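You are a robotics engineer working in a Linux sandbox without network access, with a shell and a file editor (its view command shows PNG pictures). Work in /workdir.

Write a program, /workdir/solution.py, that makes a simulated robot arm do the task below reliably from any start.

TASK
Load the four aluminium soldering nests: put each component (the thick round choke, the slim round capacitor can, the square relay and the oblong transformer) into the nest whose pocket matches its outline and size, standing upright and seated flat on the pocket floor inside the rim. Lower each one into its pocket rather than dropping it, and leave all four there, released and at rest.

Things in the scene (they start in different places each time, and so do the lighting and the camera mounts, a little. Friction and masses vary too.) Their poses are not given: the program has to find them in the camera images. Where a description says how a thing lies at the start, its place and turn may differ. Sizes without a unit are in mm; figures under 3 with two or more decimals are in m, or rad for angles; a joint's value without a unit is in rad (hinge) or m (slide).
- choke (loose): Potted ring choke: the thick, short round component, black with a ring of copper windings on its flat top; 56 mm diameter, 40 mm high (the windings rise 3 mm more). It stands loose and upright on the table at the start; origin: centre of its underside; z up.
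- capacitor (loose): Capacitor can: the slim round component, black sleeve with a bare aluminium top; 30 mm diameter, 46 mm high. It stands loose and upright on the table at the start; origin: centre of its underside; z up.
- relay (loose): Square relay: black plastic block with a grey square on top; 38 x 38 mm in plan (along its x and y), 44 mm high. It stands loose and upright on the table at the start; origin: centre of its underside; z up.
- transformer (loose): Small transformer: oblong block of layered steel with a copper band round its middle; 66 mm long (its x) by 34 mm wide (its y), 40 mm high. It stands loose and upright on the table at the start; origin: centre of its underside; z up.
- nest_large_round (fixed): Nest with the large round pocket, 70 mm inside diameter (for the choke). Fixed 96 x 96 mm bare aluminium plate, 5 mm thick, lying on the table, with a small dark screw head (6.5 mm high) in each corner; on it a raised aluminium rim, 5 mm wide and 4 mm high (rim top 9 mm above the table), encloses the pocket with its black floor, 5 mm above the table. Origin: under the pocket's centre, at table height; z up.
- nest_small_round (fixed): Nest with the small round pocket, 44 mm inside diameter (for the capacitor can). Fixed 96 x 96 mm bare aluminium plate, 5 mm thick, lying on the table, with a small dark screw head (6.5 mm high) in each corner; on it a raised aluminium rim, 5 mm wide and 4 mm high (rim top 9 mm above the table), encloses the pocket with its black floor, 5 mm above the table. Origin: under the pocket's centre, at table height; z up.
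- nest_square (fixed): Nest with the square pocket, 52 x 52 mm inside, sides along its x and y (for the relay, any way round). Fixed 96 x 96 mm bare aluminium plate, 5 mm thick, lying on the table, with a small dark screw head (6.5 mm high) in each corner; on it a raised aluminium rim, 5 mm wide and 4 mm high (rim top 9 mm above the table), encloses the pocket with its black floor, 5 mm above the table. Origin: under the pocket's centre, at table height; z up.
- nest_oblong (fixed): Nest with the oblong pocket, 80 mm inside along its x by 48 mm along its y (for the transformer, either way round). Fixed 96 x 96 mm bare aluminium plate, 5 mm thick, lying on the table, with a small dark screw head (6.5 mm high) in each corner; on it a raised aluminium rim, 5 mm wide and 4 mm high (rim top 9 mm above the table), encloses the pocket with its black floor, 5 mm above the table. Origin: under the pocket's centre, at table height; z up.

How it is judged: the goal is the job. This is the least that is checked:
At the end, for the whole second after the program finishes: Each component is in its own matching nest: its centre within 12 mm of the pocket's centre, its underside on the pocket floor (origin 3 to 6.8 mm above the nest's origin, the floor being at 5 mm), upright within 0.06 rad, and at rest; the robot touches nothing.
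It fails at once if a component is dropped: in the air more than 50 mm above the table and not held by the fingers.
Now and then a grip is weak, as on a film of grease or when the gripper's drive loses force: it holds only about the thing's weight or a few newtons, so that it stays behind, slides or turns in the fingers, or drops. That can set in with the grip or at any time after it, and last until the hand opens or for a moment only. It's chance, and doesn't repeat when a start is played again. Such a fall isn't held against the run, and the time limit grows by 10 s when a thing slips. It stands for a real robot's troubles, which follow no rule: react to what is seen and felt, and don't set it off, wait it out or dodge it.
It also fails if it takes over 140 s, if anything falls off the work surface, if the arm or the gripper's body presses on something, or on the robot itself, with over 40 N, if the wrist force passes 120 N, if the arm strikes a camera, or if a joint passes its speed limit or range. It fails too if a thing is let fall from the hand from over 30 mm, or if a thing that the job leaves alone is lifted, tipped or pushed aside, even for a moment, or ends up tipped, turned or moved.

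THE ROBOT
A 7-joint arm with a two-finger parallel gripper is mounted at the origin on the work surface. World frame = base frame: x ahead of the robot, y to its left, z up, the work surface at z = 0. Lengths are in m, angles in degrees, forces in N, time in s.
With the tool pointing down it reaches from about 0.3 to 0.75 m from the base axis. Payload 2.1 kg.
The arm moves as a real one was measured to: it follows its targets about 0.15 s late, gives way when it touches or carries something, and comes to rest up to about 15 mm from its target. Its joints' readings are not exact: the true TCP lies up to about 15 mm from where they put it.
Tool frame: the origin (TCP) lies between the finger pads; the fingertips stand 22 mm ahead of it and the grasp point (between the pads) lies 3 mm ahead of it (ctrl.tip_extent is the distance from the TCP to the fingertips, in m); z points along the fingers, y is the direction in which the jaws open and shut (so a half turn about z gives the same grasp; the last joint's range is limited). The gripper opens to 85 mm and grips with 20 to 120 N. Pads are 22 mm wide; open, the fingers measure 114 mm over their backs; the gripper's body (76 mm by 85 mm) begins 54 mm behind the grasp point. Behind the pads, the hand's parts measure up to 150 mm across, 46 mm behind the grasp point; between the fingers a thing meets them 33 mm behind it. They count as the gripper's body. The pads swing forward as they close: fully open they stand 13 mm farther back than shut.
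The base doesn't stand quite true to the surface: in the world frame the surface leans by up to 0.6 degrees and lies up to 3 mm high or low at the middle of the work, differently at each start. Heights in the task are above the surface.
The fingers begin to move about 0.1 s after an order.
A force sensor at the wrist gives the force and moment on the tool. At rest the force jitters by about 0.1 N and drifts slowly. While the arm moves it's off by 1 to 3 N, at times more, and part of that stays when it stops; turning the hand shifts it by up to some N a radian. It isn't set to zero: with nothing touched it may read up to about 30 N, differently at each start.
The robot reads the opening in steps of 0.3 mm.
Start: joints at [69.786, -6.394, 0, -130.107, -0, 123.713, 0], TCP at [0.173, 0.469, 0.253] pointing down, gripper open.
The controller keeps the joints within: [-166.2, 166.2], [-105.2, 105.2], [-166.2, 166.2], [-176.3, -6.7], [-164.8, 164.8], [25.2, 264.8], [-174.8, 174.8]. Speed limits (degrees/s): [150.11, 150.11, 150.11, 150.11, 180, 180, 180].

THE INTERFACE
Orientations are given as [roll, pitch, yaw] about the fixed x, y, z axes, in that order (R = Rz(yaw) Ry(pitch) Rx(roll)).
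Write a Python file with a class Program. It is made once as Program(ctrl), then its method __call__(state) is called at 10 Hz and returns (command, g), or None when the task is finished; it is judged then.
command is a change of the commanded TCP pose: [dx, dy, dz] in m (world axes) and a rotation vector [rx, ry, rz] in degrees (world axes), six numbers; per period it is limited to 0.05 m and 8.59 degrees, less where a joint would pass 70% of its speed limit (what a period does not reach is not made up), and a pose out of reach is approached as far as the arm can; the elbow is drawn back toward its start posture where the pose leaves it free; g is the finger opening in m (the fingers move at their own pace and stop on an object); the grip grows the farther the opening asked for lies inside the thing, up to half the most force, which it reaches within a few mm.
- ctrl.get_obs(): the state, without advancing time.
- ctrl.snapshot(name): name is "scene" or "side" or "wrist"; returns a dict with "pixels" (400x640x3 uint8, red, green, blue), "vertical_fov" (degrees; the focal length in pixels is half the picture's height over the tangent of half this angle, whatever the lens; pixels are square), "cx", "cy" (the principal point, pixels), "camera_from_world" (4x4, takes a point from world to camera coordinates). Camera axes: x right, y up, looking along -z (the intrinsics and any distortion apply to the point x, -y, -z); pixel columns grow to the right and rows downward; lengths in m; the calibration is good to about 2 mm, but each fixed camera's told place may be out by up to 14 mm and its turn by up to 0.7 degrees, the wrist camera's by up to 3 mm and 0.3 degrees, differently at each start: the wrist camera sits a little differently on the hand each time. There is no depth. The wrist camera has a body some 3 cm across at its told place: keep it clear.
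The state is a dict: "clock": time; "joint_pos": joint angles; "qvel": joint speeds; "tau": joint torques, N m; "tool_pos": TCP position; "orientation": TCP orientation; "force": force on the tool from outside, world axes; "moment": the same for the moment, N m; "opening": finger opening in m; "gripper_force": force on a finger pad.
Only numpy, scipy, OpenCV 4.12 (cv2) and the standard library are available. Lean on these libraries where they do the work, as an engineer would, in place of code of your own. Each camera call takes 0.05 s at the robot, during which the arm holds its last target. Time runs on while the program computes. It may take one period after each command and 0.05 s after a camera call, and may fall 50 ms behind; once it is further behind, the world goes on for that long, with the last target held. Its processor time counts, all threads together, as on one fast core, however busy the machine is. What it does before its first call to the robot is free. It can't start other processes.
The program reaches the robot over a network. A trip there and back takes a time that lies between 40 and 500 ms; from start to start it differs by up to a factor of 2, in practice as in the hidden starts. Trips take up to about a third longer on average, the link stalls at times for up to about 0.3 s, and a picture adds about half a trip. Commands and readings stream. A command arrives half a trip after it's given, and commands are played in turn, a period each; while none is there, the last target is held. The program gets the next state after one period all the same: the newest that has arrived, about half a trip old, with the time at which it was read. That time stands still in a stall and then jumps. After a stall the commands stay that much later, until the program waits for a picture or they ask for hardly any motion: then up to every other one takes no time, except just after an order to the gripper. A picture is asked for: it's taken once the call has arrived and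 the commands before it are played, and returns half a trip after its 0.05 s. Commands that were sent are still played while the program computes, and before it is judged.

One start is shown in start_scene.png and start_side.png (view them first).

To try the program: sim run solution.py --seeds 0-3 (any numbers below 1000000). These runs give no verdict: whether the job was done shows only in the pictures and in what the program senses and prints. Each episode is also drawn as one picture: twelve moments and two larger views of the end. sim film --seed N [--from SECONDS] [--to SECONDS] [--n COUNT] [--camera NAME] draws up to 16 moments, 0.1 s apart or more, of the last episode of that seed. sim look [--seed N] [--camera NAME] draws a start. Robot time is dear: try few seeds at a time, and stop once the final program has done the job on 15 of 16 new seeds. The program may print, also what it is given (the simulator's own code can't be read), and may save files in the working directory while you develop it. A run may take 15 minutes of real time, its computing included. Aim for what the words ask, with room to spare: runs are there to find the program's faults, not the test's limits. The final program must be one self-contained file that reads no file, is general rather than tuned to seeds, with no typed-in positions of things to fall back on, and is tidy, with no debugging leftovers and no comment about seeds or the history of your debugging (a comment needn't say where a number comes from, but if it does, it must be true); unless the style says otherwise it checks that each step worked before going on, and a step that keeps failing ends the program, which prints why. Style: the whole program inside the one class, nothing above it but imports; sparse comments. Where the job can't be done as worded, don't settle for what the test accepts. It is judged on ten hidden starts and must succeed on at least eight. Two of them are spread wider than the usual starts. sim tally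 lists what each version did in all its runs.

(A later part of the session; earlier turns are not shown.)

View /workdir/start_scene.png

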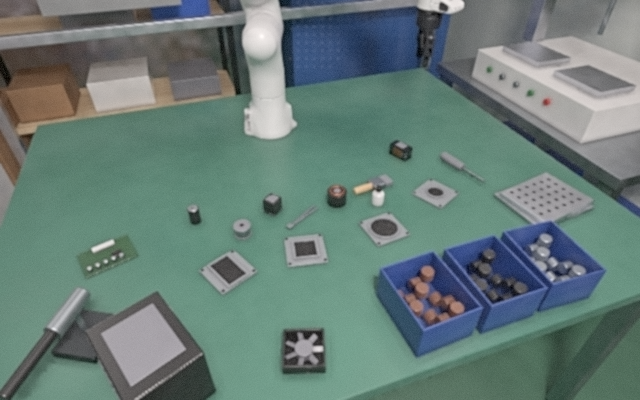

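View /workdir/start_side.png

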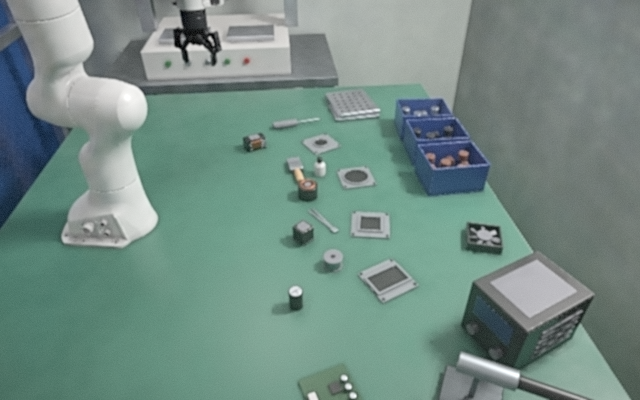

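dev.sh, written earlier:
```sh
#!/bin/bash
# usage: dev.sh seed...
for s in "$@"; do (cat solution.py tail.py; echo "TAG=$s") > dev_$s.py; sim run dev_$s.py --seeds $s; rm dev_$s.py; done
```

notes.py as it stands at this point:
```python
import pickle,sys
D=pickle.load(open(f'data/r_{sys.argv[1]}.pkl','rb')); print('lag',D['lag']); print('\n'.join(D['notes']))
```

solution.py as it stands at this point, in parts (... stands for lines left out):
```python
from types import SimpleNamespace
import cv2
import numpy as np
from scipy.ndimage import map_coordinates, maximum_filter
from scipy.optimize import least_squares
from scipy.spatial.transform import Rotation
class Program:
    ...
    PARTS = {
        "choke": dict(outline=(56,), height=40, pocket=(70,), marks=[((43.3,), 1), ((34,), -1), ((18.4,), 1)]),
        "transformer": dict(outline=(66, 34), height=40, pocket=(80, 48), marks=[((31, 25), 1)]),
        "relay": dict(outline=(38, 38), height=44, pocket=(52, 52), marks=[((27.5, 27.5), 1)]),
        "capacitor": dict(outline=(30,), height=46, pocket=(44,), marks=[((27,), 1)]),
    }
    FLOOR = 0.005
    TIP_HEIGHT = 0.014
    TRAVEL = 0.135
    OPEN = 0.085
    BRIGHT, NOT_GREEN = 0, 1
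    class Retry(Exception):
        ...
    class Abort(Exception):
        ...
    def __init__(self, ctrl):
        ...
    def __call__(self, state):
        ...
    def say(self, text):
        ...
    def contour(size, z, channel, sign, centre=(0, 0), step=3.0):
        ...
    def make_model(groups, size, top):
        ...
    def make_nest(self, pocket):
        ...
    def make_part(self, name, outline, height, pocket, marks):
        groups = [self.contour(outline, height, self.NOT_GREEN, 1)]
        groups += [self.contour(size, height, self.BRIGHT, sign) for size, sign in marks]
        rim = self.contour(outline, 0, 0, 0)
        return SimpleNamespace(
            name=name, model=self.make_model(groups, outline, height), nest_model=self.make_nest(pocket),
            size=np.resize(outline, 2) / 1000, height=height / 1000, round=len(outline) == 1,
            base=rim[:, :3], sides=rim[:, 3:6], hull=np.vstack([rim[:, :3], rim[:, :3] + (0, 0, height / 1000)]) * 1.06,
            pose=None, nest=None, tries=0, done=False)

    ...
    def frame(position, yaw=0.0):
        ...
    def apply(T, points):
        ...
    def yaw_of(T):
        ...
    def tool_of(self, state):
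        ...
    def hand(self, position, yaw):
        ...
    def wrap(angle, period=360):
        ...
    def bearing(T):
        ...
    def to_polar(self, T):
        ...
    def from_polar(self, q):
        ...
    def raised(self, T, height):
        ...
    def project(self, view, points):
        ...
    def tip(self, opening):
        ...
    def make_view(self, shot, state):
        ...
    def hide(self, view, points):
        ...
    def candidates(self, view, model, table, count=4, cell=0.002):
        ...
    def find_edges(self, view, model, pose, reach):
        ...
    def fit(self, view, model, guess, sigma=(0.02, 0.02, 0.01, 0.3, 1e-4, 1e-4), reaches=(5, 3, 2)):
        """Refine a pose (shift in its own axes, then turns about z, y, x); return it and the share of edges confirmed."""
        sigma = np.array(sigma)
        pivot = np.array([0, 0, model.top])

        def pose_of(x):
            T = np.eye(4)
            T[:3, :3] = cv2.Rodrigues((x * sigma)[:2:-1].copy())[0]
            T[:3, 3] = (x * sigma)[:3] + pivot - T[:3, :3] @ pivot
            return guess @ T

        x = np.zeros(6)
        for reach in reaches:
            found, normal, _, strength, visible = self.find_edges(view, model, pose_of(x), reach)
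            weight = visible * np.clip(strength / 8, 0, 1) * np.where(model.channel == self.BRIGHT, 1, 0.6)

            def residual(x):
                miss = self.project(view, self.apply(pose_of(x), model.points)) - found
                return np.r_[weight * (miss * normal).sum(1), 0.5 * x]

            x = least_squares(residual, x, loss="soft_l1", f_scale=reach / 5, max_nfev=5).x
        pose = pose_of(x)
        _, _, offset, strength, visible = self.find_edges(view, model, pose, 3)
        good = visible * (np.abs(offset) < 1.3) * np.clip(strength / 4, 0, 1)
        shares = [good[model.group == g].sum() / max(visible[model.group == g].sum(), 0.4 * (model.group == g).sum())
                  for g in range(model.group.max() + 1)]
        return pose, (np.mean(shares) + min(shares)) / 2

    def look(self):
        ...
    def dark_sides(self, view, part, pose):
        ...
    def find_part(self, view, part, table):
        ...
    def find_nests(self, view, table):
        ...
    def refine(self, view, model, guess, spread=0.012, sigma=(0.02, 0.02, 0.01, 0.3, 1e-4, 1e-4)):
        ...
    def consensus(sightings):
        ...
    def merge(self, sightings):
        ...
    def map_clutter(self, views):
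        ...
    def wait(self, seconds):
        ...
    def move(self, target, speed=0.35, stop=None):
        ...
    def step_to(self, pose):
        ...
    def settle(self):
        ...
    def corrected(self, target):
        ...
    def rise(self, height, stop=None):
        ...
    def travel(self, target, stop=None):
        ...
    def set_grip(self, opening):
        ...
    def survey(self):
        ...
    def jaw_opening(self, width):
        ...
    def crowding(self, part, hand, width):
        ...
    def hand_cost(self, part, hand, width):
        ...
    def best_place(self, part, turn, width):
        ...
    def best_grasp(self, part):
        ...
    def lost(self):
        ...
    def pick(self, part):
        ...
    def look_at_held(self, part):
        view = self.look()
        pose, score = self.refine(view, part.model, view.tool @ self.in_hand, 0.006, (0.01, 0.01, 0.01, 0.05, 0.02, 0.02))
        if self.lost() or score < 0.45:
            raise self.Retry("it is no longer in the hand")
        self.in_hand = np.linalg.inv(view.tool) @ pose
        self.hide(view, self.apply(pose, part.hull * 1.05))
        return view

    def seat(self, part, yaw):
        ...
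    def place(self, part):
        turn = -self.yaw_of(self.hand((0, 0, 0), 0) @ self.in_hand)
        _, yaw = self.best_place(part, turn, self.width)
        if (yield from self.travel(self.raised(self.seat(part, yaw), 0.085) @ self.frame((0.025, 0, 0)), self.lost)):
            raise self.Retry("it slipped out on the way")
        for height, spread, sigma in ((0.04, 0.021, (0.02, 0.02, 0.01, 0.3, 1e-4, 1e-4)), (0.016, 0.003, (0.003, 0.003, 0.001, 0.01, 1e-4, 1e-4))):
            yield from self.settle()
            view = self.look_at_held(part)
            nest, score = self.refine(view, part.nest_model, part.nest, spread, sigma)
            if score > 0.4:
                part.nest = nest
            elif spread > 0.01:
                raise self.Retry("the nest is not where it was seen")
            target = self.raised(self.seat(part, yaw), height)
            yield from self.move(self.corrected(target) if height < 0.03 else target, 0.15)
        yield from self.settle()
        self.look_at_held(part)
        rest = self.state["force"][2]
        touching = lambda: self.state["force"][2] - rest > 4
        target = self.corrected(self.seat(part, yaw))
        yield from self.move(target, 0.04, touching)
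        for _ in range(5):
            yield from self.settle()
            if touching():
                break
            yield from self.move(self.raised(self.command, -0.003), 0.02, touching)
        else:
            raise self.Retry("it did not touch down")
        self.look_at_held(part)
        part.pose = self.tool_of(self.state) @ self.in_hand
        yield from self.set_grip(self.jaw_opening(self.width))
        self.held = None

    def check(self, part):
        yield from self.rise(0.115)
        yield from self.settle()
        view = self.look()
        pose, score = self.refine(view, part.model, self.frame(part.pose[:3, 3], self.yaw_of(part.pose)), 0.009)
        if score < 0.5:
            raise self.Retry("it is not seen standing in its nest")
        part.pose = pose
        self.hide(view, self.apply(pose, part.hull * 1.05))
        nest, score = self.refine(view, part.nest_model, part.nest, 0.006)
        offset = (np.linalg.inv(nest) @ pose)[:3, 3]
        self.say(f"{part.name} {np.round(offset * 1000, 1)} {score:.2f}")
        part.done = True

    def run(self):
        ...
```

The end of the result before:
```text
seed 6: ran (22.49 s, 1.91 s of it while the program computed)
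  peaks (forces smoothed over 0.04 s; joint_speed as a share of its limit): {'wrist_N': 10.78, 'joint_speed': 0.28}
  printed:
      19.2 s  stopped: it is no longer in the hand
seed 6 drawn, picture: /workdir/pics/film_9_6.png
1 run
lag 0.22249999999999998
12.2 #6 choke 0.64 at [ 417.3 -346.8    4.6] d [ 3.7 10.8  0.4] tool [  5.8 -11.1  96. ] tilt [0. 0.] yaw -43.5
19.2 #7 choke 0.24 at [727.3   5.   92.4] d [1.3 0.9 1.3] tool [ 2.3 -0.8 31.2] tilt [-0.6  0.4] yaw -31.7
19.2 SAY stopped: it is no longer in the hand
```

```bash
cd /workdir; cat > show.py <<'E'
import pickle,sys,cv2,numpy as np
from types import SimpleNamespace
from solution import Program
P=Program(SimpleNamespace(tip_extent=.022))
D=pickle.load(open(f'data/r_{sys.argv[1]}.pkl','rb'))
M={p.name+t:m for p in P.parts for t,m in (('',p.model),('_nest',p.nest_model))}
out=[]
for k in map(int,sys.argv[2:]):
    n,d,o=D['shots'][k]; im=d['pixels'][:,:,::-1].copy()
    if n=='wrist':
        v=P.make_view(d,o); cv2.drawContours(im,cv2.findContours(v.clear,cv2.RETR_LIST,1)[0],-1,(0,0,200))
        for i,nm,g,T,sc in D['fits']:
            if i==k and nm in M:
                for u in P.project(v,P.apply(T,M[nm].points)): cv2.circle(im,tuple(np.rint(u).astype(int)),0,(0,255,255))
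    cv2.putText(im,f"#{k} {o['clock']:.1f}",(5,20),0,.6,(255,255,255)); out.append(im)
out+=[out[0]*0]*(len(out)%2)
cv2.imwrite('m.png',np.vstack([np.hstack(out[i:i+2]) for i in range(0,len(out),2)]))
E
cat > log.py <<'E'
import pickle,sys,numpy as np
np.set_printoptions(precision=1,suppress=True,linewidth=200)
D=pickle.load(open(f'data/r_{sys.argv[1]}.pkl','rb'))
for st,c,g in D['log']:
    if float(sys.argv[2])<=st['clock']<=float(sys.argv[3]): print(f"{st['clock']:.2f}",c[:3,3]*1e3,st['tool_pos']*1e3,st['orientation'],st['force'],f"g {g*1e3:.0f} {st['opening']*1e3:.1f} {st['gripper_force']:.1f}")
E
python3 show.py 6 3 6 7 8; python3 log.py 6 11 19.5
```

View /workdir/m.png

```text
11.04 [ 413.7 -357.7  113.3] [ 398.1 -360.9  186.1] [179.7   1.2 -21.6] [-2.9  5.4  2.5] g 85 85.1 0.0
11.14 [ 413.7 -357.7  104.2] [ 403.8 -356.2  159.4] [179.7   1.3 -17.2] [-0.4  5.4  0.4] g 85 85.1 0.0
11.24 [ 413.7 -357.7  104.2] [ 408.3 -354.9  140.3] [179.7   1.5 -14. ] [-1.5  4.6 -0.6] g 85 85.1 0.0
11.35 [ 413.7 -357.7  104.2] [ 410.  -355.6  130.5] [179.6   1.4 -12.3] [-1.6  5.5  0.2] g 85 85.1 0.0
11.44 [ 413.7 -357.7  104.2] [ 410.1 -356.9  125.9] [179.7   1.3 -11.8] [-1.9  5.   2.1] g 85 85.1 0.0
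11.55 [ 413.7 -357.7  104.2] [ 409.2 -357.1  115.5] [179.8   1.2 -11.5] [-2.   5.   1.8] g 85 85.1 0.0
11.64 [ 413.7 -357.7  104.2] [ 408.9 -356.9  106. ] [179.8   1.3 -11.4] [-1.8  4.7  0.2] g 85 85.1 0.0
11.73 [ 413.7 -357.7  104.2] [ 409.4 -356.9  101.3] [179.7   1.3 -11.4] [-1.7  5.4 -0.1] g 85 85.1 0.0
11.82 [ 413.7 -357.7  104.2] [ 410.2 -357.   101. ] [179.7   1.2 -11.3] [-1.7  5.   1.1] g 85 85.1 0.0
11.95 [ 415.4 -355.    97.5] [ 410.6 -357.3  101.1] [179.8   1.  -11.4] [-2.   4.9  0.7] g 85 85.1 0.0
12.43 [ 418.4 -350.2   85.1] [ 411.2 -356.9  100.7] [-179.9    0.9  -11.4] [-2.1  4.9  1. ] g 85 85.1 0.0
12.52 [ 420.  -347.5   78.5] [ 411.2 -356.9  100.7] [-179.9    0.9  -11.4] [-2.1  4.9  1. ] g 85 85.1 0.0
12.62 [ 420.  -347.5   78.5] [ 411.6 -356.5  100.7] [-179.9    0.8  -11.4] [-2.   4.   1.1] g 85 85.1 0.0
12.73 [ 420.  -347.5   78.5] [ 413.6 -353.8   98.1] [-179.9    0.6  -11.1] [-2.8  4.1  2. ] g 85 85.1 0.0
12.83 [ 420.  -347.5   78.5] [ 415.3 -348.8   89. ] [-180.     0.5  -10.6] [-2.9  5.3  0.8] g 85 85.1 0.0
12.93 [ 420.  -347.5   78.5] [ 416.6 -345.4   79.4] [180.    0.4 -10.2] [-1.8  5.9  0.2] g 85 85.1 0.0
13.03 [ 420.  -347.5   78.5] [ 417.1 -345.5   75.6] [179.9   0.3 -10.2] [-1.6  5.  -0.4] g 85 85.1 0.0
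13.13 [ 420.  -347.5   78.5] [ 416.9 -347.    75.6] [179.9   0.1 -10.3] [-1.5  5.3  0.8] g 85 85.1 0.0
13.22 [ 420.1 -347.5   76.7] [ 416.7 -347.6   75.6] [179.9   0.1 -10.4] [-1.9  4.9  0.7] g 85 85.1 0.0
13.33 [ 420.1 -347.4   72.1] [ 416.9 -347.4   75.5] [180.    0.  -10.4] [-1.7  4.7  0.6] g 85 85.1 0.0
13.43 [ 420.3 -347.3   65.6] [ 417.3 -347.    75.5] [-180.    -0.   -10.4] [-1.9  5.   0.6] g 85 85.1 0.0
13.52 [ 420.4 -347.1   58.2] [ 417.5 -346.8   75.4] [-179.9   -0.   -10.4] [-1.8  5.2  0.6] g 85 85.1 0.0
13.63 [ 420.5 -347.    50.7] [ 417.5 -346.6   75.3] [-179.9   -0.1  -10.4] [-1.7  5.   0.9] g 85 85.1 0.0
13.73 [ 420.6 -346.9   44.2] [ 417.5 -346.4   73.6] [-179.8   -0.1  -10.4] [-1.5  4.9  1.2] g 85 85.1 0.0
13.81 [ 420.7 -346.8   39.6] [ 417.3 -346.2   69.9] [-179.8   -0.   -10.4] [-1.3  4.8  1.6] g 85 85.1 0.0
13.93 [ 420.7 -346.8   37.9] [ 416.7 -345.7   59.8] [-179.8    0.   -10.4] [-1.9  4.9  0.3] g 85 85.1 0.0
14.01 [ 420.7 -346.8   37.9] [ 416.5 -345.5   53. ] [-179.8    0.1  -10.4] [-2.4  5.3  0.4] g 85 85.1 0.0
14.13 [ 420.7 -346.8   37.9] [ 416.1 -345.1   43.3] [-179.9    0.1  -10.4] [-2.3  5.1  1. ] g 85 85.1 0.0
14.22 [ 420.7 -346.8   37.9] [ 416.1 -345.1   38.8] [-179.9    0.   -10.4] [-2.1  4.8  0.4] g 85 85.1 0.0
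14.32 [ 420.7 -346.8   37.9] [ 416.3 -345.1   37. ] [-179.9   -0.1  -10.4] [-2.   5.5  0.7] g 85 85.1 0.0
14.43 [ 420.7 -346.8   37.9] [ 416.6 -345.3   37.1] [-179.9   -0.1  -10.4] [-1.8  5.3  0.9] g 44 85.1 0.0
14.53 [ 420.7 -346.8   37.9] [ 416.7 -345.3   37.1] [-179.9   -0.2  -10.4] [-2.   5.2  1.2] g 44 85.1 0.0
14.59 [ 420.7 -346.8   37.9] [ 416.8 -345.2   37.1] [-179.8   -0.2  -10.4] [-1.9  5.3  1.1] g 44 85.1 0.0
14.59 [ 420.7 -346.8   37.9] [ 416.8 -345.2   37.1] [-179.8   -0.2  -10.4] [-1.9  5.3  1.1] g 44 85.1 0.0
14.82 [ 420.7 -346.8   37.9] [ 417.  -345.    37.1] [-179.7   -0.3  -10.5] [-2.1  5.   1. ] g 44 67.1 0.0
14.93 [ 420.7 -346.8   37.9] [ 417.8 -345.6   38.3] [-179.8   -0.4  -10.5] [-2.5  5.3  0.7] g 44 54.6 64.8
15.03 [ 420.7 -346.8   43.5] [ 418.2 -345.8   38.5] [-179.8   -0.5  -10.5] [-2.1  4.7 -0.4] g 44 54.6 64.9
15.13 [ 420.7 -346.8   58. ] [ 417.9 -345.4   37.7] [-179.7   -0.4  -10.5] [-1.7  5.3  2.8] g 44 54.6 65.3
15.23 [ 420.7 -346.8   77.8] [ 417.9 -345.5   37.7] [-179.7   -0.4  -10.5] [-2.   5.1  3. ] g 44 54.6 65.3
15.33 [ 420.7 -346.8   99.3] [ 417.9 -345.5   37.7] [-179.7   -0.4  -10.5] [-2.4  5.3  3.3] g 44 54.6 65.3
15.42 [ 420.7 -346.8  119.1] [ 418.  -345.6   37.8] [-179.7   -0.5  -10.5] [-2.2  5.4  1.5] g 44 54.6 65.4
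15.53 [ 420.7 -346.8  133.6] [ 418.9 -346.1   38.7] [-179.7   -0.6  -10.5] [-2.5  5.2 -2.3] g 44 54.6 65.1
15.63 [ 420.7 -346.8  139.2] [ 422.8 -348.8   46. ] [179.9  -1.3 -10.5] [-1.5  5.4 -3.1] g 44 54.6 65.1
15.73 [ 422.8 -345.8  139.2] [ 427.4 -351.8   62.7] [179.7  -2.1 -10.5] [-1.6  5.4 -2.1] g 44 54.6 65.1
15.83 [ 428.8 -342.9  139.2] [ 429.9 -352.7   86.5] [179.7  -2.5 -10.4] [-2.   3.9 -1.6] g 44 54.6 65.1
15.93 [ 438.4 -338.1  139.2] [ 429.9 -352.1  111.3] [179.8  -2.6 -10.3] [-2.4  4.7 -0.3] g 44 54.6 65.1
16.02 [ 451.  -331.4  139.2] [ 428.6 -351.   128.1] [180.   -2.6 -10.2] [-2.9  4.8  1.1] g 44 54.6 65.1
16.12 [ 466.4 -322.6  139.2] [ 427.  -349.8  139.8] [-179.9   -2.6  -10.2] [-2.5  5.   1.5] g 44 54.6 65.1
16.23 [ 484.  -311.7  139.2] [ 427.2 -348.   140.3] [-179.8   -2.4  -10. ] [-2.4  4.4 -0.3] g 44 54.6 65.1
16.33 [ 503.3 -298.6  139.2] [ 429.9 -343.3  138. ] [-179.6   -2.2   -9.7] [-2.6  4.2 -1.9] g 44 54.6 65.1
16.42 [ 523.9 -283.2  139.2] [ 435.  -337.6  136.8] [-179.5   -2.2   -9.4] [-2.1  5.2 -1.8] g 44 54.6 65.1
16.53 [ 545.2 -265.7  139.2] [ 448.8 -329.   137.8] [-179.6   -2.5   -9. ] [-3.1  4.1 -0.4] g 44 54.6 65.1
16.61 [ 566.8 -246.   139.2] [ 460.7 -322.3  138.8] [-179.7   -2.7   -8.6] [-2.7  3.3 -1.8] g 44 54.6 65.0
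16.73 [ 588.2 -224.5  139.2] [ 483.  -308.1  139.5] [-179.7   -2.9   -7.9] [-1.4  4.3 -1.5] g 44 54.6 65.0
16.83 [ 608.9 -201.3  139.2] [ 502.4 -294.3  139.4] [-179.6   -2.9   -7.3] [-1.9  5.4 -0.8] g 44 54.6 65.0
16.91 [ 628.6 -176.9  139.2] [ 517.7 -282.6  139.2] [-179.6   -2.9   -6.8] [-2.1  5.4  0.6] g 44 54.6 65.0
17.02 [ 646.8 -151.7  139.2] [ 542.4 -262.1  139.1] [-179.5   -2.8   -6.1] [-3.2  2.7 -1.6] g 44 54.6 65.0
17.05 [ 663.4 -126.4  139.2] [ 547.8 -257.3  139.1] [-179.5   -2.8   -5.9] [-3.   3.1 -1.3] g 44 54.6 65.0
17.23 [ 678.2 -101.4  139.2] [ 585.1 -220.2  139.2] [-179.3   -2.7   -4.6] [-2.8  4.4 -1.1] g 44 54.6 65.0
17.33 [690.9 -77.5 139.2] [ 607.3 -194.8  139.3] [-179.2   -2.7   -3.8] [-3.1  5.6 -2.1] g 44 54.6 65.0
17.43 [701.6 -55.3 139.2] [ 626.6 -170.1  139.2] [-179.1   -2.6   -3.1] [-1.6  5.4 -2.3] g 44 54.6 65.1
17.53 [710.3 -35.7 139.2] [ 644.6 -144.8  139. ] [-179.    -2.5   -2.4] [-0.8  5.2 -1.4] g 44 54.6 65.1
17.62 [717.  -19.3 139.2] [ 659.6 -121.5  138.9] [-179.    -2.4   -1.7] [-1.8  5.3 -2. ] g 44 54.6 65.1
17.73 [721.8  -6.7 139.2] [674.2 -96.5 138.7] [-178.9   -2.2   -1.1] [-0.8  5.7 -1.1] g 44 54.6 65.1
17.83 [724.7   1.2 139.2] [687.9 -70.7 138.5] [-178.9   -2.1   -0.4] [-1.6  5.8 -0.9] g 44 54.6 65.1
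17.93 [725.7   4.  139.2] [698.5 -48.8 138.2] [-178.9   -2.     0.1] [-1.4  4.4 -1.6] g 44 54.6 65.1
18.03 [725.7   4.  133. ] [707.3 -29.4 137.9] [-178.8   -1.9    0.6] [-1.2  6.4 -1.2] g 44 54.6 65.1
18.13 [725.7   4.  126.7] [714.3 -13.2 137.6] [-178.8   -1.7    0.9] [-0.9  5.2 -0.8] g 44 54.6 65.1
18.23 [725.7   4.  126.7] [719.5  -0.8 137.2] [-178.8   -1.6    1.2] [-1.6  5.6 -1.5] g 44 54.6 65.1
18.32 [725.7   4.  126.7] [722.9   6.5 136.8] [-178.7   -1.6    1.4] [-2.1  6.2 -1.4] g 44 54.6 65.1
18.43 [725.7   4.  126.7] [725.    9.2 135.9] [-178.7   -1.5    1.5] [-1.4  6.  -0.4] g 44 54.6 65.1
18.50 [725.7   4.  126.7] [725.    8.2 133.7] [-178.8   -1.3    1.4] [-1.8  5.9  0.5] g 44 54.6 65.1
18.63 [725.7   4.  126.7] [722.9   5.3 125.6] [-179.    -0.7    1.3] [-1.9  5.  -1.5] g 44 54.6 65.1
18.72 [725.7   4.  126.7] [722.3   4.7 122.2] [-179.    -0.5    1.2] [-1.6  5.2 -1.6] g 44 54.6 65.1
18.83 [725.7   4.  126.7] [723.2   4.9 122.2] [-179.2   -0.5    1.3] [-2.2  5.7 -1. ] g 44 54.6 65.1
19.30 [725.7   4.  126.7] [724.6   3.8 123.5] [-179.7   -0.7    1.4] [-1.7  5.6 -1. ] g 44 54.6 65.1
19.40 [725.7   4.  126.7] [724.6   3.8 123.5] [-179.8   -0.7    1.4] [-1.8  5.5 -0.9] g 44 54.6 65.1
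19.50 [725.7   4.  126.7] [724.6   3.7 123.5] [-179.8   -0.7    1.4] [-1.8  5.8 -0.9] g 44 54.6 65.1
```

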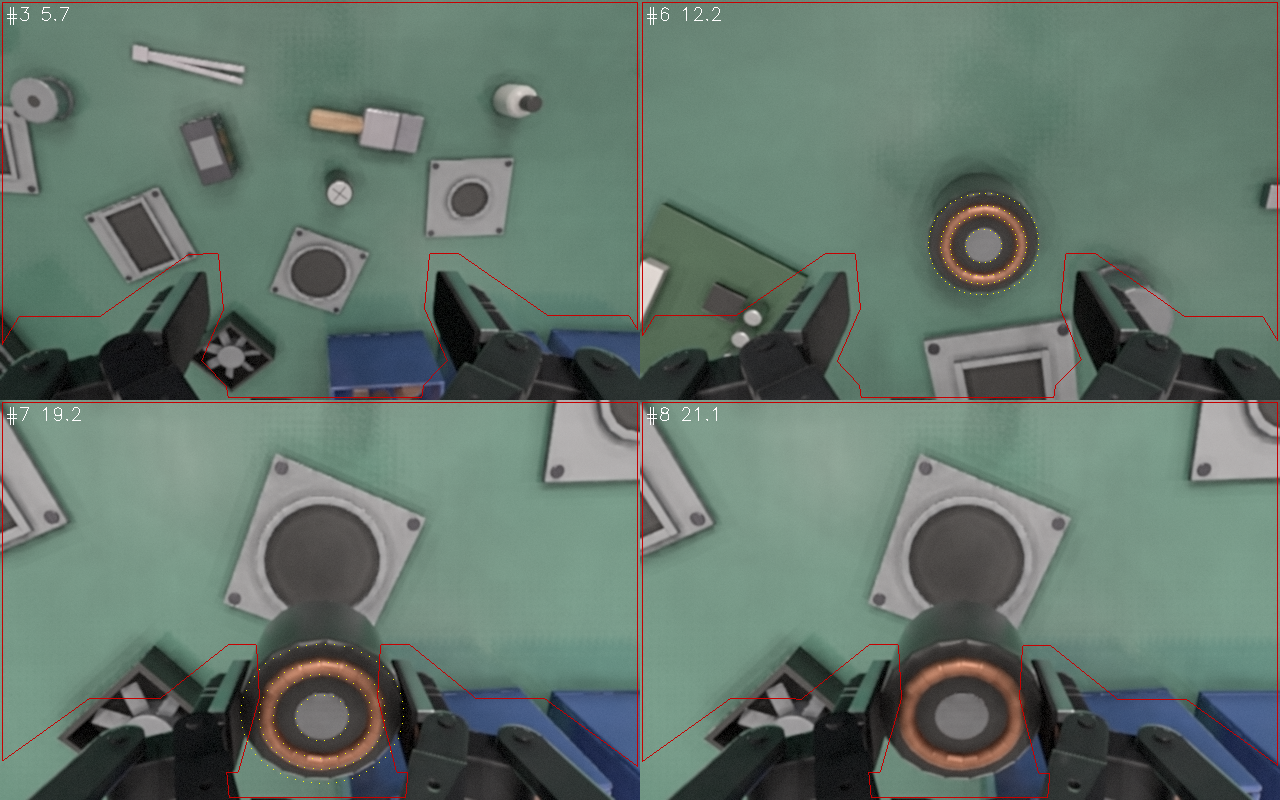

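```bash
cd /workdir; python3 - <<'E'
s=open('solution.py').read()
s=s.replace('''        _, _, offset, strength, visible = self.find_edges(view, model, pose, 3)
        good = visible * (np.abs(offset) < 1.3) *''','''        tolerance = max(1.3, 0.001 * view.focal / np.linalg.norm(view.eye - self.apply(pose, pivot)))
        _, _, offset, strength, visible = self.find_edges(view, model, pose, int(2.4 * tolerance))
        good = visible * (np.abs(offset) < tolerance) *''')
s=s.replace("if self.lost() or score < 0.45","if self.lost() or score < 0.3")
s=s.replace("self.frame((0.025, 0, 0))","self.frame((0.012, 0, 0))")
open('solution.py','w').write(s)
E
./dev.sh 6; python3 notes.py 6
```

```text
seed 6: ran (31.02 s, 1.88 s of it while the program computed)
  peaks (forces smoothed over 0.04 s; joint_speed as a share of its limit): {'wrist_N': 10.83, 'joint_speed': 0.3}
  printed:
      27.9 s  stopped: it is not seen standing in its nest
seed 6 drawn, picture: /workdir/pics/film_10_6.png
1 run
lag 0.22249999999999998
12.1 #6 choke 0.84 at [ 417.3 -346.8    4.7] d [ 3.6 10.7  0.4] tool [  5.4 -10.9  95.8] tilt [0. 0.] yaw -43.4
19.6 #7 choke 0.46 at [714.9   4.   90.9] d [ 2.6  0.8 -0.1] tool [ 3.7 -0.8 32.3] tilt [-1.1  0.3] yaw -31.6
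19.6 #7 choke_nest 0.92 at [699.9   5.5   7.9] d [-1.3  1.6  3.6] tool [-12.2  -2.5 115.1] tilt [-0.  0.] yaw 69.3
20.9 #8 choke 0.46 at [696.8   3.5  49. ] d [-2.1 -1.1  1.5] tool [ 1.5  0.3 30.8] tilt [1.5 1.1] yaw -31.8
20.9 #8 choke_nest 0.98 at [700.    7.6   6.8] d [ 0.1  2.2 -1.1] tool [ 5.3 -3.8 72.9] tilt [-0.  0.] yaw 69.7
22.1 #9 choke 0.45 at [697.    7.6  29.3] d [-1.1 -0.1  1. ] tool [ 0.4  0.3 29.8] tilt [1.6 1. ] yaw -32.2
25.6 #10 choke 0.43 at [696.8   7.9  13.1] d [-0.3  0.3  0.5] tool [ 0.1  0.  29.3] tilt [1.4 0.9] yaw -32.8
27.9 #11 choke 0.41 at [697.9   5.7   9.9] d [ 1.1 -2.2 -3.2] tool [ -9.9   1.8 107.7] tilt [-0.  0.] yaw -35.6
27.9 SAY stopped: it is not seen standing in its nest
```

```bash
cd /workdir; python3 show.py 6 8 9 10 11; python3 log.py 6 21.8 27.9
```

View /workdir/m.png

```text
21.87 [699.2   8.7  63. ] [696.6   7.7  59.1] [-179.9   -0.     0.9] [-1.9  5.3 -0.9] g 44 54.6 65.0
22.21 [699.6   8.7  60.5] [696.6   8.   59. ] [-179.9   -0.     0.8] [-1.9  5.7 -1. ] g 44 54.6 65.0
22.29 [700.2   8.7  57.1] [696.6   8.   59. ] [-179.9   -0.     0.8] [-2.   5.6 -1. ] g 44 54.6 65.0
22.40 [700.9   8.8  53.4] [696.6   7.9  59. ] [-179.9   -0.     0.8] [-2.2  5.6 -1.1] g 44 54.6 65.0
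22.51 [701.4   8.8  50. ] [696.6   7.8  59. ] [-179.9   -0.     0.8] [-2.1  5.4 -1. ] g 44 54.6 65.0
22.61 [701.9   8.8  47.5] [696.4   7.7  58.7] [-179.9   -0.     0.7] [-1.9  5.5 -0.7] g 44 54.6 65.0
22.71 [702.1   8.8  46.5] [696.    7.7  56.5] [-180.     0.1    0.7] [-2.1  5.9 -0.8] g 44 54.6 65.0
22.80 [702.1   8.8  46.5] [695.7   7.8  52.9] [-180.     0.1    0.7] [-1.9  5.7 -0.8] g 44 54.6 65.0
22.90 [702.1   8.8  46.5] [695.5   7.8  48.4] [-180.     0.1    0.6] [-1.8  5.9 -1. ] g 44 54.6 65.0
23.01 [702.1   8.8  46.5] [695.5   7.7  44.9] [-180.     0.1    0.5] [-1.9  5.9 -1.2] g 44 54.6 65.0
23.11 [702.1   8.8  46.5] [695.6   7.7  44. ] [-180.     0.     0.5] [-1.9  5.3 -1.1] g 44 54.6 65.0
23.20 [702.1   8.8  45.7] [696.    7.8  44.3] [-180.    -0.     0.5] [-2.   5.1 -0.8] g 44 54.6 65.0
23.30 [702.1   8.8  44.3] [696.3   7.8  44.6] [-180.    -0.     0.5] [-2.1  5.3 -0.8] g 44 54.6 65.0
23.41 [702.1   8.8  43.5] [696.4   7.8  44.6] [-180.    -0.1    0.4] [-2.   5.1 -0.8] g 44 54.6 65.0
23.49 [702.1   8.8  43.5] [696.4   7.8  44.6] [-180.    -0.1    0.4] [-2.1  5.1 -0.9] g 44 54.6 65.0
23.61 [702.1   8.8  43.5] [696.3   7.8  44.5] [-180.    -0.     0.4] [-2.   5.  -0.5] g 44 54.6 65.0
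23.71 [702.1   8.8  43.5] [696.    7.8  43.6] [-180.     0.     0.4] [-2.1  5.1 -0.9] g 44 54.6 65.0
23.81 [702.1   8.8  43.5] [695.9   7.8  42.6] [-180.     0.     0.4] [-2.8  5.5  1.8] g 44 54.6 65.2
23.90 [702.1   8.8  42.7] [696.1   7.8  42.7] [-180.    -0.     0.4] [-1.8  5.4 -0.8] g 44 54.6 65.2
23.99 [702.1   8.8  41.3] [696.1   7.8  42.7] [-180.    -0.     0.4] [-2.   5.4 -0.8] g 44 54.6 65.2
24.10 [702.1   8.8  40.5] [696.1   7.8  42.7] [-180.    -0.     0.3] [-1.8  5.4 -0.6] g 44 54.6 65.2
24.20 [702.1   8.8  40.5] [696.1   7.8  42.7] [-180.    -0.     0.3] [-1.8  5.4 -0.6] g 44 54.6 65.2
24.31 [702.1   8.8  40.5] [696.1   7.8  42.6] [-180.    -0.     0.3] [-2.   5.4  0.6] g 44 54.6 65.2
24.41 [702.1   8.8  40.5] [696.2   7.8  42.6] [-180.    -0.     0.3] [-2.4  5.2  1.6] g 44 54.6 65.2
24.48 [702.1   8.8  40.5] [696.2   7.8  42.6] [-180.    -0.     0.3] [-2.4  5.1  1.7] g 44 54.6 65.2
24.61 [702.1   8.8  39.7] [696.3   7.8  42.6] [-180.    -0.     0.3] [-2.3  5.3  1.6] g 44 54.6 65.2
24.69 [702.1   8.8  38.3] [696.3   7.8  42.6] [-180.    -0.     0.3] [-2.4  5.2  1.7] g 44 54.6 65.2
24.81 [702.1   8.8  37.5] [696.3   7.8  42.6] [-180.    -0.     0.3] [-2.4  5.3  1.8] g 44 54.6 65.2
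24.91 [702.1   8.8  37.5] [696.3   7.9  42.5] [180.   -0.    0.3] [-2.3  5.3  2.2] g 44 54.6 65.2
25.00 [702.1   8.8  37.5] [696.3   7.9  42.5] [180.   -0.1   0.3] [-2.5  5.   3.2] g 44 54.6 65.3
25.11 [702.1   8.8  37.5] [696.5   7.9  42.4] [180.   -0.1   0.2] [-2.7  5.4  4.4] g 44 54.6 65.4
25.21 [702.1   8.8  37.5] [696.6   7.9  42.4] [180.   -0.1   0.2] [-2.6  5.4  4.5] g 44 54.6 65.4
25.31 [702.1   8.8  37.5] [696.6   7.9  42.4] [180.   -0.1   0.2] [-2.8  5.3  4.4] g 85 54.6 65.4
25.68 [702.1   8.8  37.5] [696.6   7.9  42.4] [180.   -0.1   0.2] [-2.9  5.5  4.4] g 85 54.6 65.4
25.74 [702.1   8.8  37.5] [696.6   7.9  42.4] [180.   -0.1   0.2] [-2.9  5.5  4.5] g 85 54.6 65.4
25.87 [702.1   8.8  37.5] [696.3   7.9  41.4] [180.   -0.1   0.2] [-1.9  5.2  1.2] g 85 62.7 0.0
25.96 [702.1   8.8  37.5] [696.    7.8  39.1] [180.   -0.    0.2] [-1.8  5.2  0.8] g 85 75.6 0.0
26.01 [702.1   8.8  37.5] [696.    7.8  38.1] [180.   -0.    0.2] [-2.1  5.2  0.6] g 85 82.0 0.0
26.18 [702.1   8.8  37.5] [696.3   7.8  37.7] [-180.    -0.1    0.2] [-1.9  5.3  0.6] g 85 85.1 0.0
26.26 [702.1   8.8  46. ] [696.6   7.9  37.9] [-180.    -0.1    0.2] [-1.6  5.3  0.9] g 85 85.1 0.0
26.36 [702.1   8.8  66.3] [696.7   7.9  38. ] [-180.    -0.1    0.2] [-1.9  5.3  0.8] g 85 85.1 0.0
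26.48 [702.1   8.8  90.5] [696.7   7.9  38. ] [-180.    -0.1    0.2] [-2.   5.3  0.8] g 85 85.1 0.0
26.57 [702.1   8.8 110.8] [696.7   7.9  38. ] [-180.    -0.1    0.2] [-2.   5.3  0.6] g 85 85.1 0.0
26.68 [702.1   8.8 119.3] [698.8   7.9  39.9] [-180.    -0.4    0.2] [-2.8  5.8 -0.2] g 85 85.1 0.0
26.77 [702.1   8.8 119.3] [705.2   8.   48.8] [-180.    -1.3    0.2] [-1.6  5.7  0.2] g 85 85.1 0.0
26.86 [702.1   8.8 119.3] [711.    8.1  64.7] [180.   -2.3   0.2] [-2.1  4.5 -0.5] g 85 85.1 0.0
26.98 [702.1   8.8 119.3] [713.8   8.   95.2] [179.9  -2.6   0.2] [-1.3  5.9  0.7] g 85 85.1 0.0
27.07 [702.1   8.8 119.3] [712.3   8.  117.4] [179.9  -2.5   0.2] [-1.6  5.5  2.8] g 85 85.1 0.0
27.18 [702.1   8.8 119.3] [710.5   8.1 125.9] [179.9  -2.3   0.1] [-1.4  5.4  2.9] g 85 85.1 0.0
27.26 [702.1   8.8 119.3] [708.5   8.  123.6] [179.9  -2.    0.1] [-2.   5.   1.6] g 85 85.1 0.0
27.36 [702.1   8.8 119.3] [705.6   7.8 119.1] [179.9  -1.5   0.1] [-2.4  4.9  0.3] g 85 85.1 0.0
27.47 [702.1   8.8 119.3] [705.1   7.7 117.8] [179.9  -1.4   0.1] [-1.9  5.3  0.7] g 85 85.1 0.0
27.57 [702.1   8.8 119.3] [705.1   7.7 117.8] [179.9  -1.4   0.1] [-1.8  5.5  0.8] g 85 85.1 0.0
```

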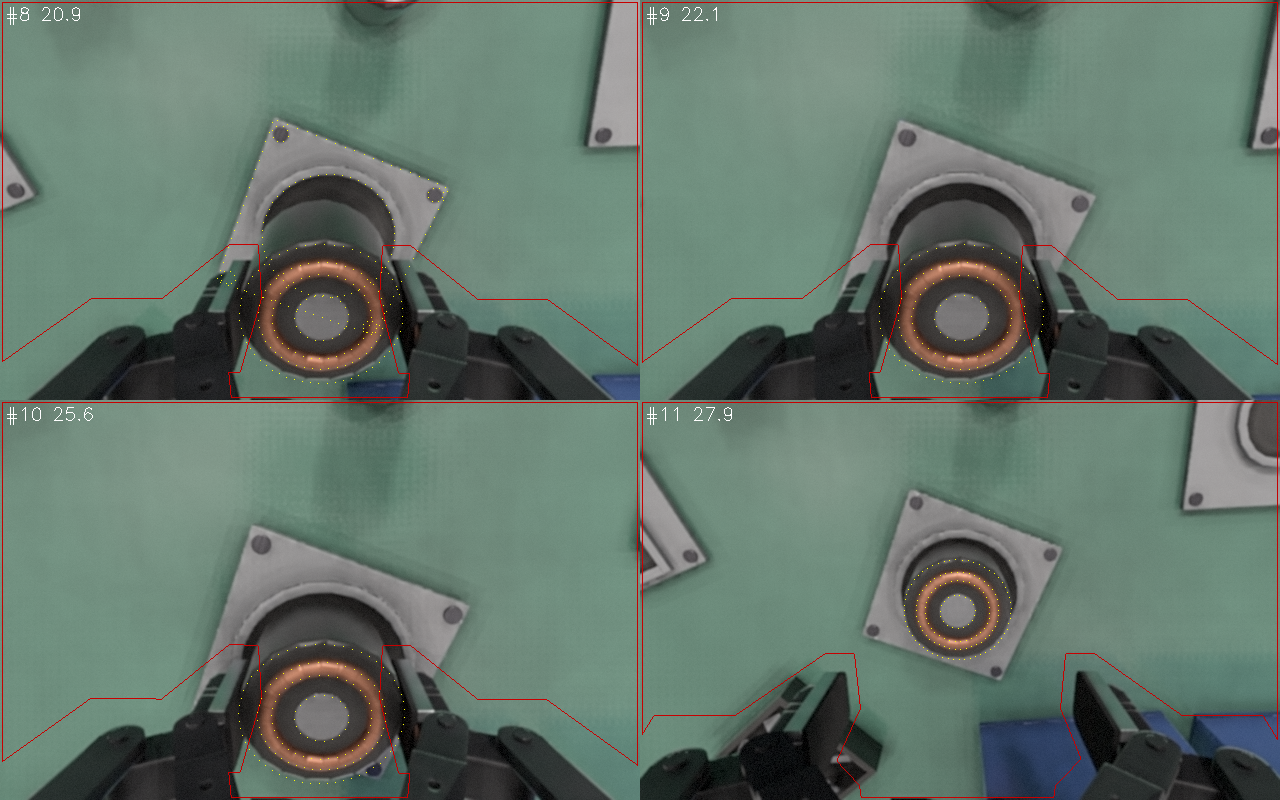

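```bash
cd /workdir; python3 - <<'E'
s=open('solution.py').read()
s=s.replace("name=name, model=self.make_model(groups, outline, height), nest_model","name=name, model=self.make_model(groups, outline, height), marks=self.make_model(groups[1:], outline, height),\n            nest_model")
s=s.replace("self.refine(view, part.model, view.tool @ self.in_hand","self.refine(view, part.marks, view.tool @ self.in_hand")
s=s.replace("self.refine(view, part.model, self.frame(part.pose","self.refine(view, part.marks, self.frame(part.pose")
s=s.replace("max_nfev=5","max_nfev=8")
open('solution.py','w').write(s)
for f in ('tail.py','show.py'):
    s=open(f).read(); s=s.replace("(('',p.model),","(('',p.model),('_marks',p.marks),"); open(f,'w').write(s)
E
./dev.sh 6 1 4; for s in 6 1 4; do python3 notes.py $s; done
```

```text
seed 6: ran (45.18 s, 2.04 s of it while the program computed)
  peaks (forces smoothed over 0.04 s; joint_speed as a share of its limit): {'wrist_N': 11.09, 'joint_speed': 0.4}
  printed:
      28.1 s  choke [-0.3  2.6  2.4] 0.33
      42.0 s  stopped: it did not touch down
seed 6 drawn, picture: /workdir/pics/film_11_6.png
1 run
seed 1: ran (80.08 s, 2.59 s of it while the program computed)
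  peaks (forces smoothed over 0.04 s; joint_speed as a share of its limit): {'wrist_N': 11.66, 'joint_speed': 0.5}
  printed:
      28.8 s  choke [-3.4  1.4  0.6] 0.52
      45.4 s  transformer [0.5 0.4 2.8] 0.69
      62.6 s  relay [-0.8  0.3  0.5] 0.74
      76.9 s  stopped: it did not touch down
seed 1 drawn, picture: /workdir/pics/film_12_1.png
1 run
seed 4: ran (28.32 s, 1.97 s of it while the program computed)
  peaks (forces smoothed over 0.04 s; joint_speed as a share of its limit): {'wrist_N': 6.4, 'joint_speed': 0.24}
  printed:
      25.2 s  stopped: it did not touch down
seed 4 drawn, picture: /workdir/pics/film_13_4.png
1 run
lag 0.22249999999999998
12.2 #6 choke 0.86 at [ 417.3 -346.8    4.7] d [ 4.  10.7  0.4] tool [  6.2 -11.2  96.1] tilt [0. 0.] yaw -49.7
19.9 #7 choke_marks 0.98 at [713.8   2.4  92.8] d [ 0.8 -0.7  1.9] tool [ 1.7  0.7 30.7] tilt [-0.6  2.6] yaw -37.7
19.9 #7 choke_nest 0.94 at [699.9   5.4   7.9] d [-2.   1.6  3.5] tool [-13.2  -2.7 115.4] tilt [-0.  0.] yaw 69.3
21.5 #8 choke_marks 0.94 at [699.4   4.1  46.7] d [ 0.9 -0.5 -0.8] tool [ 2.5  1.2 31.4] tilt [0.2 3. ] yaw -37.9
21.5 #8 choke_nest 0.96 at [699.9   7.5   7.3] d [ 0.   2.1 -0.6] tool [ 3.6 -2.2 70.8] tilt [-0.  0.] yaw 69.6
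22.6 #9 choke_marks 0.93 at [697.3   7.5  30.7] d [-1.7  0.   1.2] tool [ 0.9  1.1 30.2] tilt [0.6 2.5] yaw -38.2
26.0 #10 choke_marks 0.96 at [698.2   8.2  11.9] d [ 0.9  0.6 -0.6] tool [ 1.8  0.5 30.8] tilt [-0.1  1.8] yaw -38.9
28.1 #11 choke_marks 0.96 at [697.3   6.6  10.1] d [-1.  -1.6 -1.8] tool [ -9.3   1.8 107.5] tilt [0. 0.] yaw -38.9
28.1 #11 choke_nest 0.33 at [699.8   5.9   7.7] d [-0.  -1.6  0.4] tool [ -6.8   2.4 110. ] tilt [-0.  0.] yaw 69.4
28.1 SAY choke [-0.3  2.6  2.4] 0.33
30.4 #12 capacitor 0.99 at [584.4  30.2   1.7] d [-1.8  6.5 -2.7] tool [ 1.1 -7.2 99.6] tilt [-0.  0.] yaw -0.6
35.4 #13 capacitor_marks 1.00 at [620.2 188.8  92.2] d [ 2.1  0.6 -0.4] tool [ 3.4  0.1 37.2] tilt [-1.2 -0.2] yaw 13.6
35.4 #13 capacitor_nest 1.00 at [604.7 185.1   8.3] d [-1.9  2.9  4. ] tool [-14.2   0.4 120.8] tilt [-0.  0.] yaw 93.3
36.7 #14 capacitor_marks 1.00 at [603.1 185.5  49.3] d [ 0.1 -0.3  0. ] tool [ 3.4  0.4 37.1] tilt [0.4 0.9] yaw 13.9
36.7 #14 capacitor_nest 0.94 at [604.2 186.8   8.3] d [-0.5  1.7 -0.1] tool [ 5.4 -0.1 78.2] tilt [-0.  0.] yaw 93.4
37.7 #15 capacitor_marks 1.00 at [603.  186.3  30.2] d [-0.1 -0.1  0.2] tool [ 3.2  0.5 37. ] tilt [-0.5  1.1] yaw 14.1
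42.0 SAY stopped: it did not touch down
lag 0.22249999999999998
12.9 #6 choke 0.70 at [ 428.3 -130.2   -2.1] d [ 5.1  9.2 -3.5] tool [  5.2 -13.3 100.8] tilt [0. 0.] yaw -23.2
20.4 #7 choke_marks 0.80 at [558.4 312.1  91.7] d [ 1.4 -0.4  4. ] tool [ 2.2  1.1 28.6] tilt [-2.  -2.4] yaw 24.5
20.4 #7 choke_nest 0.89 at [544.9 310.9   3.5] d [-2.3  2.9  2. ] tool [-10.9  -4.9 116.7] tilt [-0.  0.] yaw 78.6
21.9 #8 choke_marks 0.79 at [544.2 309.2  42. ] d [ 0.4 -0.4 -0.1] tool [ 2.3  1.6 28.8] tilt [-1.  -1.9] yaw 24.3
21.9 #8 choke_nest 0.92 at [543.8 312.7   3.4] d [-1.1  1.8 -0.1] tool [ 4.3 -1.8 67.4] tilt [-0.  0.] yaw 78.7
23.0 #9 choke_marks 0.82 at [543.5 312.3  26.3] d [ 0.5  0.2 -0.4] tool [ 2.9  1.7 29.2] tilt [-1.7 -2.7] yaw 23.8
26.5 #10 choke_marks 0.83 at [543.1 312.    7.1] d [ 0.3 -0.2  0. ] tool [ 3.   1.9 29.2] tilt [-2.4 -2.4] yaw 23.9
28.8 #11 choke_marks 0.71 at [542.4 308.4   4.3] d [-0.6 -3.6 -2.8] tool [ -9.5   4.1 111.1] tilt [0. 0.] yaw 19.6
28.8 #11 choke_nest 0.52 at [544.5 311.5   3.7] d [ 0.7 -1.2  0.3] tool [ -6.2   2.4 111.8] tilt [-0.  0.] yaw 78.4
28.8 SAY choke [-3.4  1.4  0.6] 0.52
31.4 #12 transformer 0.97 at [377.2 268.7   0.7] d [-9.6  8.9 -0.7] tool [  8.  -10.2  98.2] tilt [0. 0.] yaw 71.6
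37.2 #13 transformer_marks 1.00 at [644.6 102.4  88. ] d [ 0.2 -3.3 -0.1] tool [-0.4  3.2 35.8] tilt [-0.6  0.2] yaw 17.3
37.2 #13 transformer_nest 0.99 at [630.  106.5   2.5] d [-3.1  3.6  1.1] tool [-14.5  -5.4 121. ] tilt [0. 0.] yaw -163.2
38.6 #14 transformer_marks 1.00 at [627.8 107.9  41.6] d [-0.2  0.5  0.1] tool [-0.5  2.7 35.7] tilt [ 1.2 -0.3] yaw 17.8
38.6 #14 transformer_nest 0.74 at [629.9 108.3   3.4] d [-0.   1.8  0.8] tool [ 2.1  3.3 73.9] tilt [0. 0.] yaw -162.8
39.9 #15 transformer_marks 1.00 at [628.8 108.1  26.3] d [-0. -0.  0.] tool [-0.5  2.7 35.7] tilt [0.3 0.2] yaw 17.1
43.3 #16 transformer_marks 1.00 at [629.  108.5   8.8] d [-0.1  0.4 -0.1] tool [-0.5  2.3 35.7] tilt [ 0.3 -0.4] yaw 17.5
45.4 #17 transformer_marks 1.00 at [629.8 106.5   5.9] d [ 0.8 -2.  -2.9] tool [ -9.3   4.2 109.2] tilt [-0. -0.] yaw 17.6
45.4 #17 transformer_nest 0.69 at [630.2 107.    3.1] d [ 0.2 -1.3 -0.2] tool [ -8.9   3.8 112. ] tilt [0. 0.] yaw -163.1
45.4 SAY transformer [0.5 0.4 2.8] 0.69
48.2 #18 relay 0.89 at [532.6 -33.4  -0.8] d [-2.6  5.5 -2.2] tool [-3.3 -7.  99. ] tilt [-0.  0.] yaw 55.8
54.5 #19 relay_marks 1.00 at [ 578.2 -379.1   92.4] d [-4.5 -0.4  3.2] tool [-0.1  4.1 32.3] tilt [0.4 1.1] yaw 27.2
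54.5 #19 relay_nest 1.00 at [ 573.7 -364.1    4.2] d [-3.1  4.1  2.8] tool [-16.9   1.7 120.2] tilt [0. 0.] yaw 27.7
55.8 #20 relay_marks 1.00 at [ 573.1 -362.7   44.9] d [0.  0.7 0.4] tool [-0.7  3.8 31.9] tilt [ 1.5 -0.1] yaw 28.5
55.8 #20 relay_nest 0.93 at [ 575.  -362.7    4.6] d [1.3 1.3 0.4] tool [ 0.7  2.  72.2] tilt [0. 0.] yaw 27.9
56.9 #21 relay_marks 1.00 at [ 574.1 -362.4   26.7] d [ 0.3 -0.2 -0.5] tool [-0.4  3.6 32.3] tilt [1.  0.3] yaw 28.3
60.5 #22 relay_marks 1.00 at [ 573.1 -361.5    9.3] d [-0.4  0.3  0.4] tool [-0.8  3.8 31.9] tilt [1.3 0.4] yaw 27.9
62.6 #23 relay_marks 1.00 at [ 573.5 -363.9    5.1] d [ 0.5 -2.4 -4.2] tool [ -7.1  10.4 110.1] tilt [-0.  0.] yaw 28.2
62.6 #23 relay_nest 0.74 at [ 574.4 -363.8    4.7] d [-0.6 -1.   0.1] tool [ -6.9   9.6 110.5] tilt [0. 0.] yaw 27.9
62.6 SAY relay [-0.8  0.3  0.5] 0.74
65.0 #24 capacitor 0.90 at [ 501.3 -202.2   -3.3] d [-0.7  4.6 -4.7] tool [ -0.5  -1.9 101.8] tilt [-0.  0.] yaw -21.1
70.4 #25 capacitor_marks 1.00 at [ 691.5 -234.    89.4] d [-0.1 -2.5  0.5] tool [ 2.3  2.4 36.3] tilt [-1.9 -0.2] yaw 11.7
70.4 #25 capacitor_nest 0.89 at [ 677.9 -227.4    3.3] d [0.5 1.  1.8] tool [-14.9   1.7 122. ] tilt [0. 0.] yaw 13.9
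71.8 #26 capacitor_marks 1.00 at [ 677.7 -228.1   42.9] d [ 0.7 -0.7 -0.7] tool [ 3.1  2.8 37. ] tilt [-0.2  0.1] yaw 12.1
71.8 #26 capacitor_nest 0.84 at [ 678.6 -225.6    3.4] d [0.6 1.8 0.1] tool [ 3.6  0.2 76.5] tilt [0. 0.] yaw 14.1
72.8 #27 capacitor_marks 1.00 at [ 678.  -226.4   25.6] d [ 0.7 -0.2 -0.5] tool [ 3.9  2.8 37.5] tilt [-1.3  0.5] yaw 12.6
76.9 SAY stopped: it did not touch down
lag 0.21081
12.4 #6 capacitor 0.98 at [ 436.4 -177.    -3.3] d [ 5.3  8.5 -3.7] tool [  4.8 -12.9 100.8] tilt [-0.  0.] yaw 1.4
18.8 #7 capacitor_marks 1.00 at [511.2 199.   90.6] d [2.  0.7 1.6] tool [ 3.3  0.  35.3] tilt [-0.8 -1.4] yaw 46.1
18.8 #7 capacitor_nest 1.00 at [496.3 197.6   3.5] d [-2.8  5.1  3.1] tool [-12.3  -3.3 122.2] tilt [-0.  0.] yaw 90.8
20.0 #8 capacitor_marks 1.00 at [494.  198.   44.2] d [ 0.3  0.  -0.2] tool [ 3.6  0.2 35.6] tilt [ 0.5 -1. ] yaw 46.6
20.0 #8 capacitor_nest 1.00 at [495.5 199.5   3.2] d [-0.7  1.9 -0.3] tool [ 6.2 -0.2 76.5] tilt [-0.  0.] yaw 90.9
21.0 #9 capacitor_marks 1.00 at [494.8 199.5  25.4] d [ 0.3  0.2 -0.2] tool [ 4.   0.1 35.8] tilt [-0.5 -1.1] yaw 46.0
25.2 SAY stopped: it did not touch down
```

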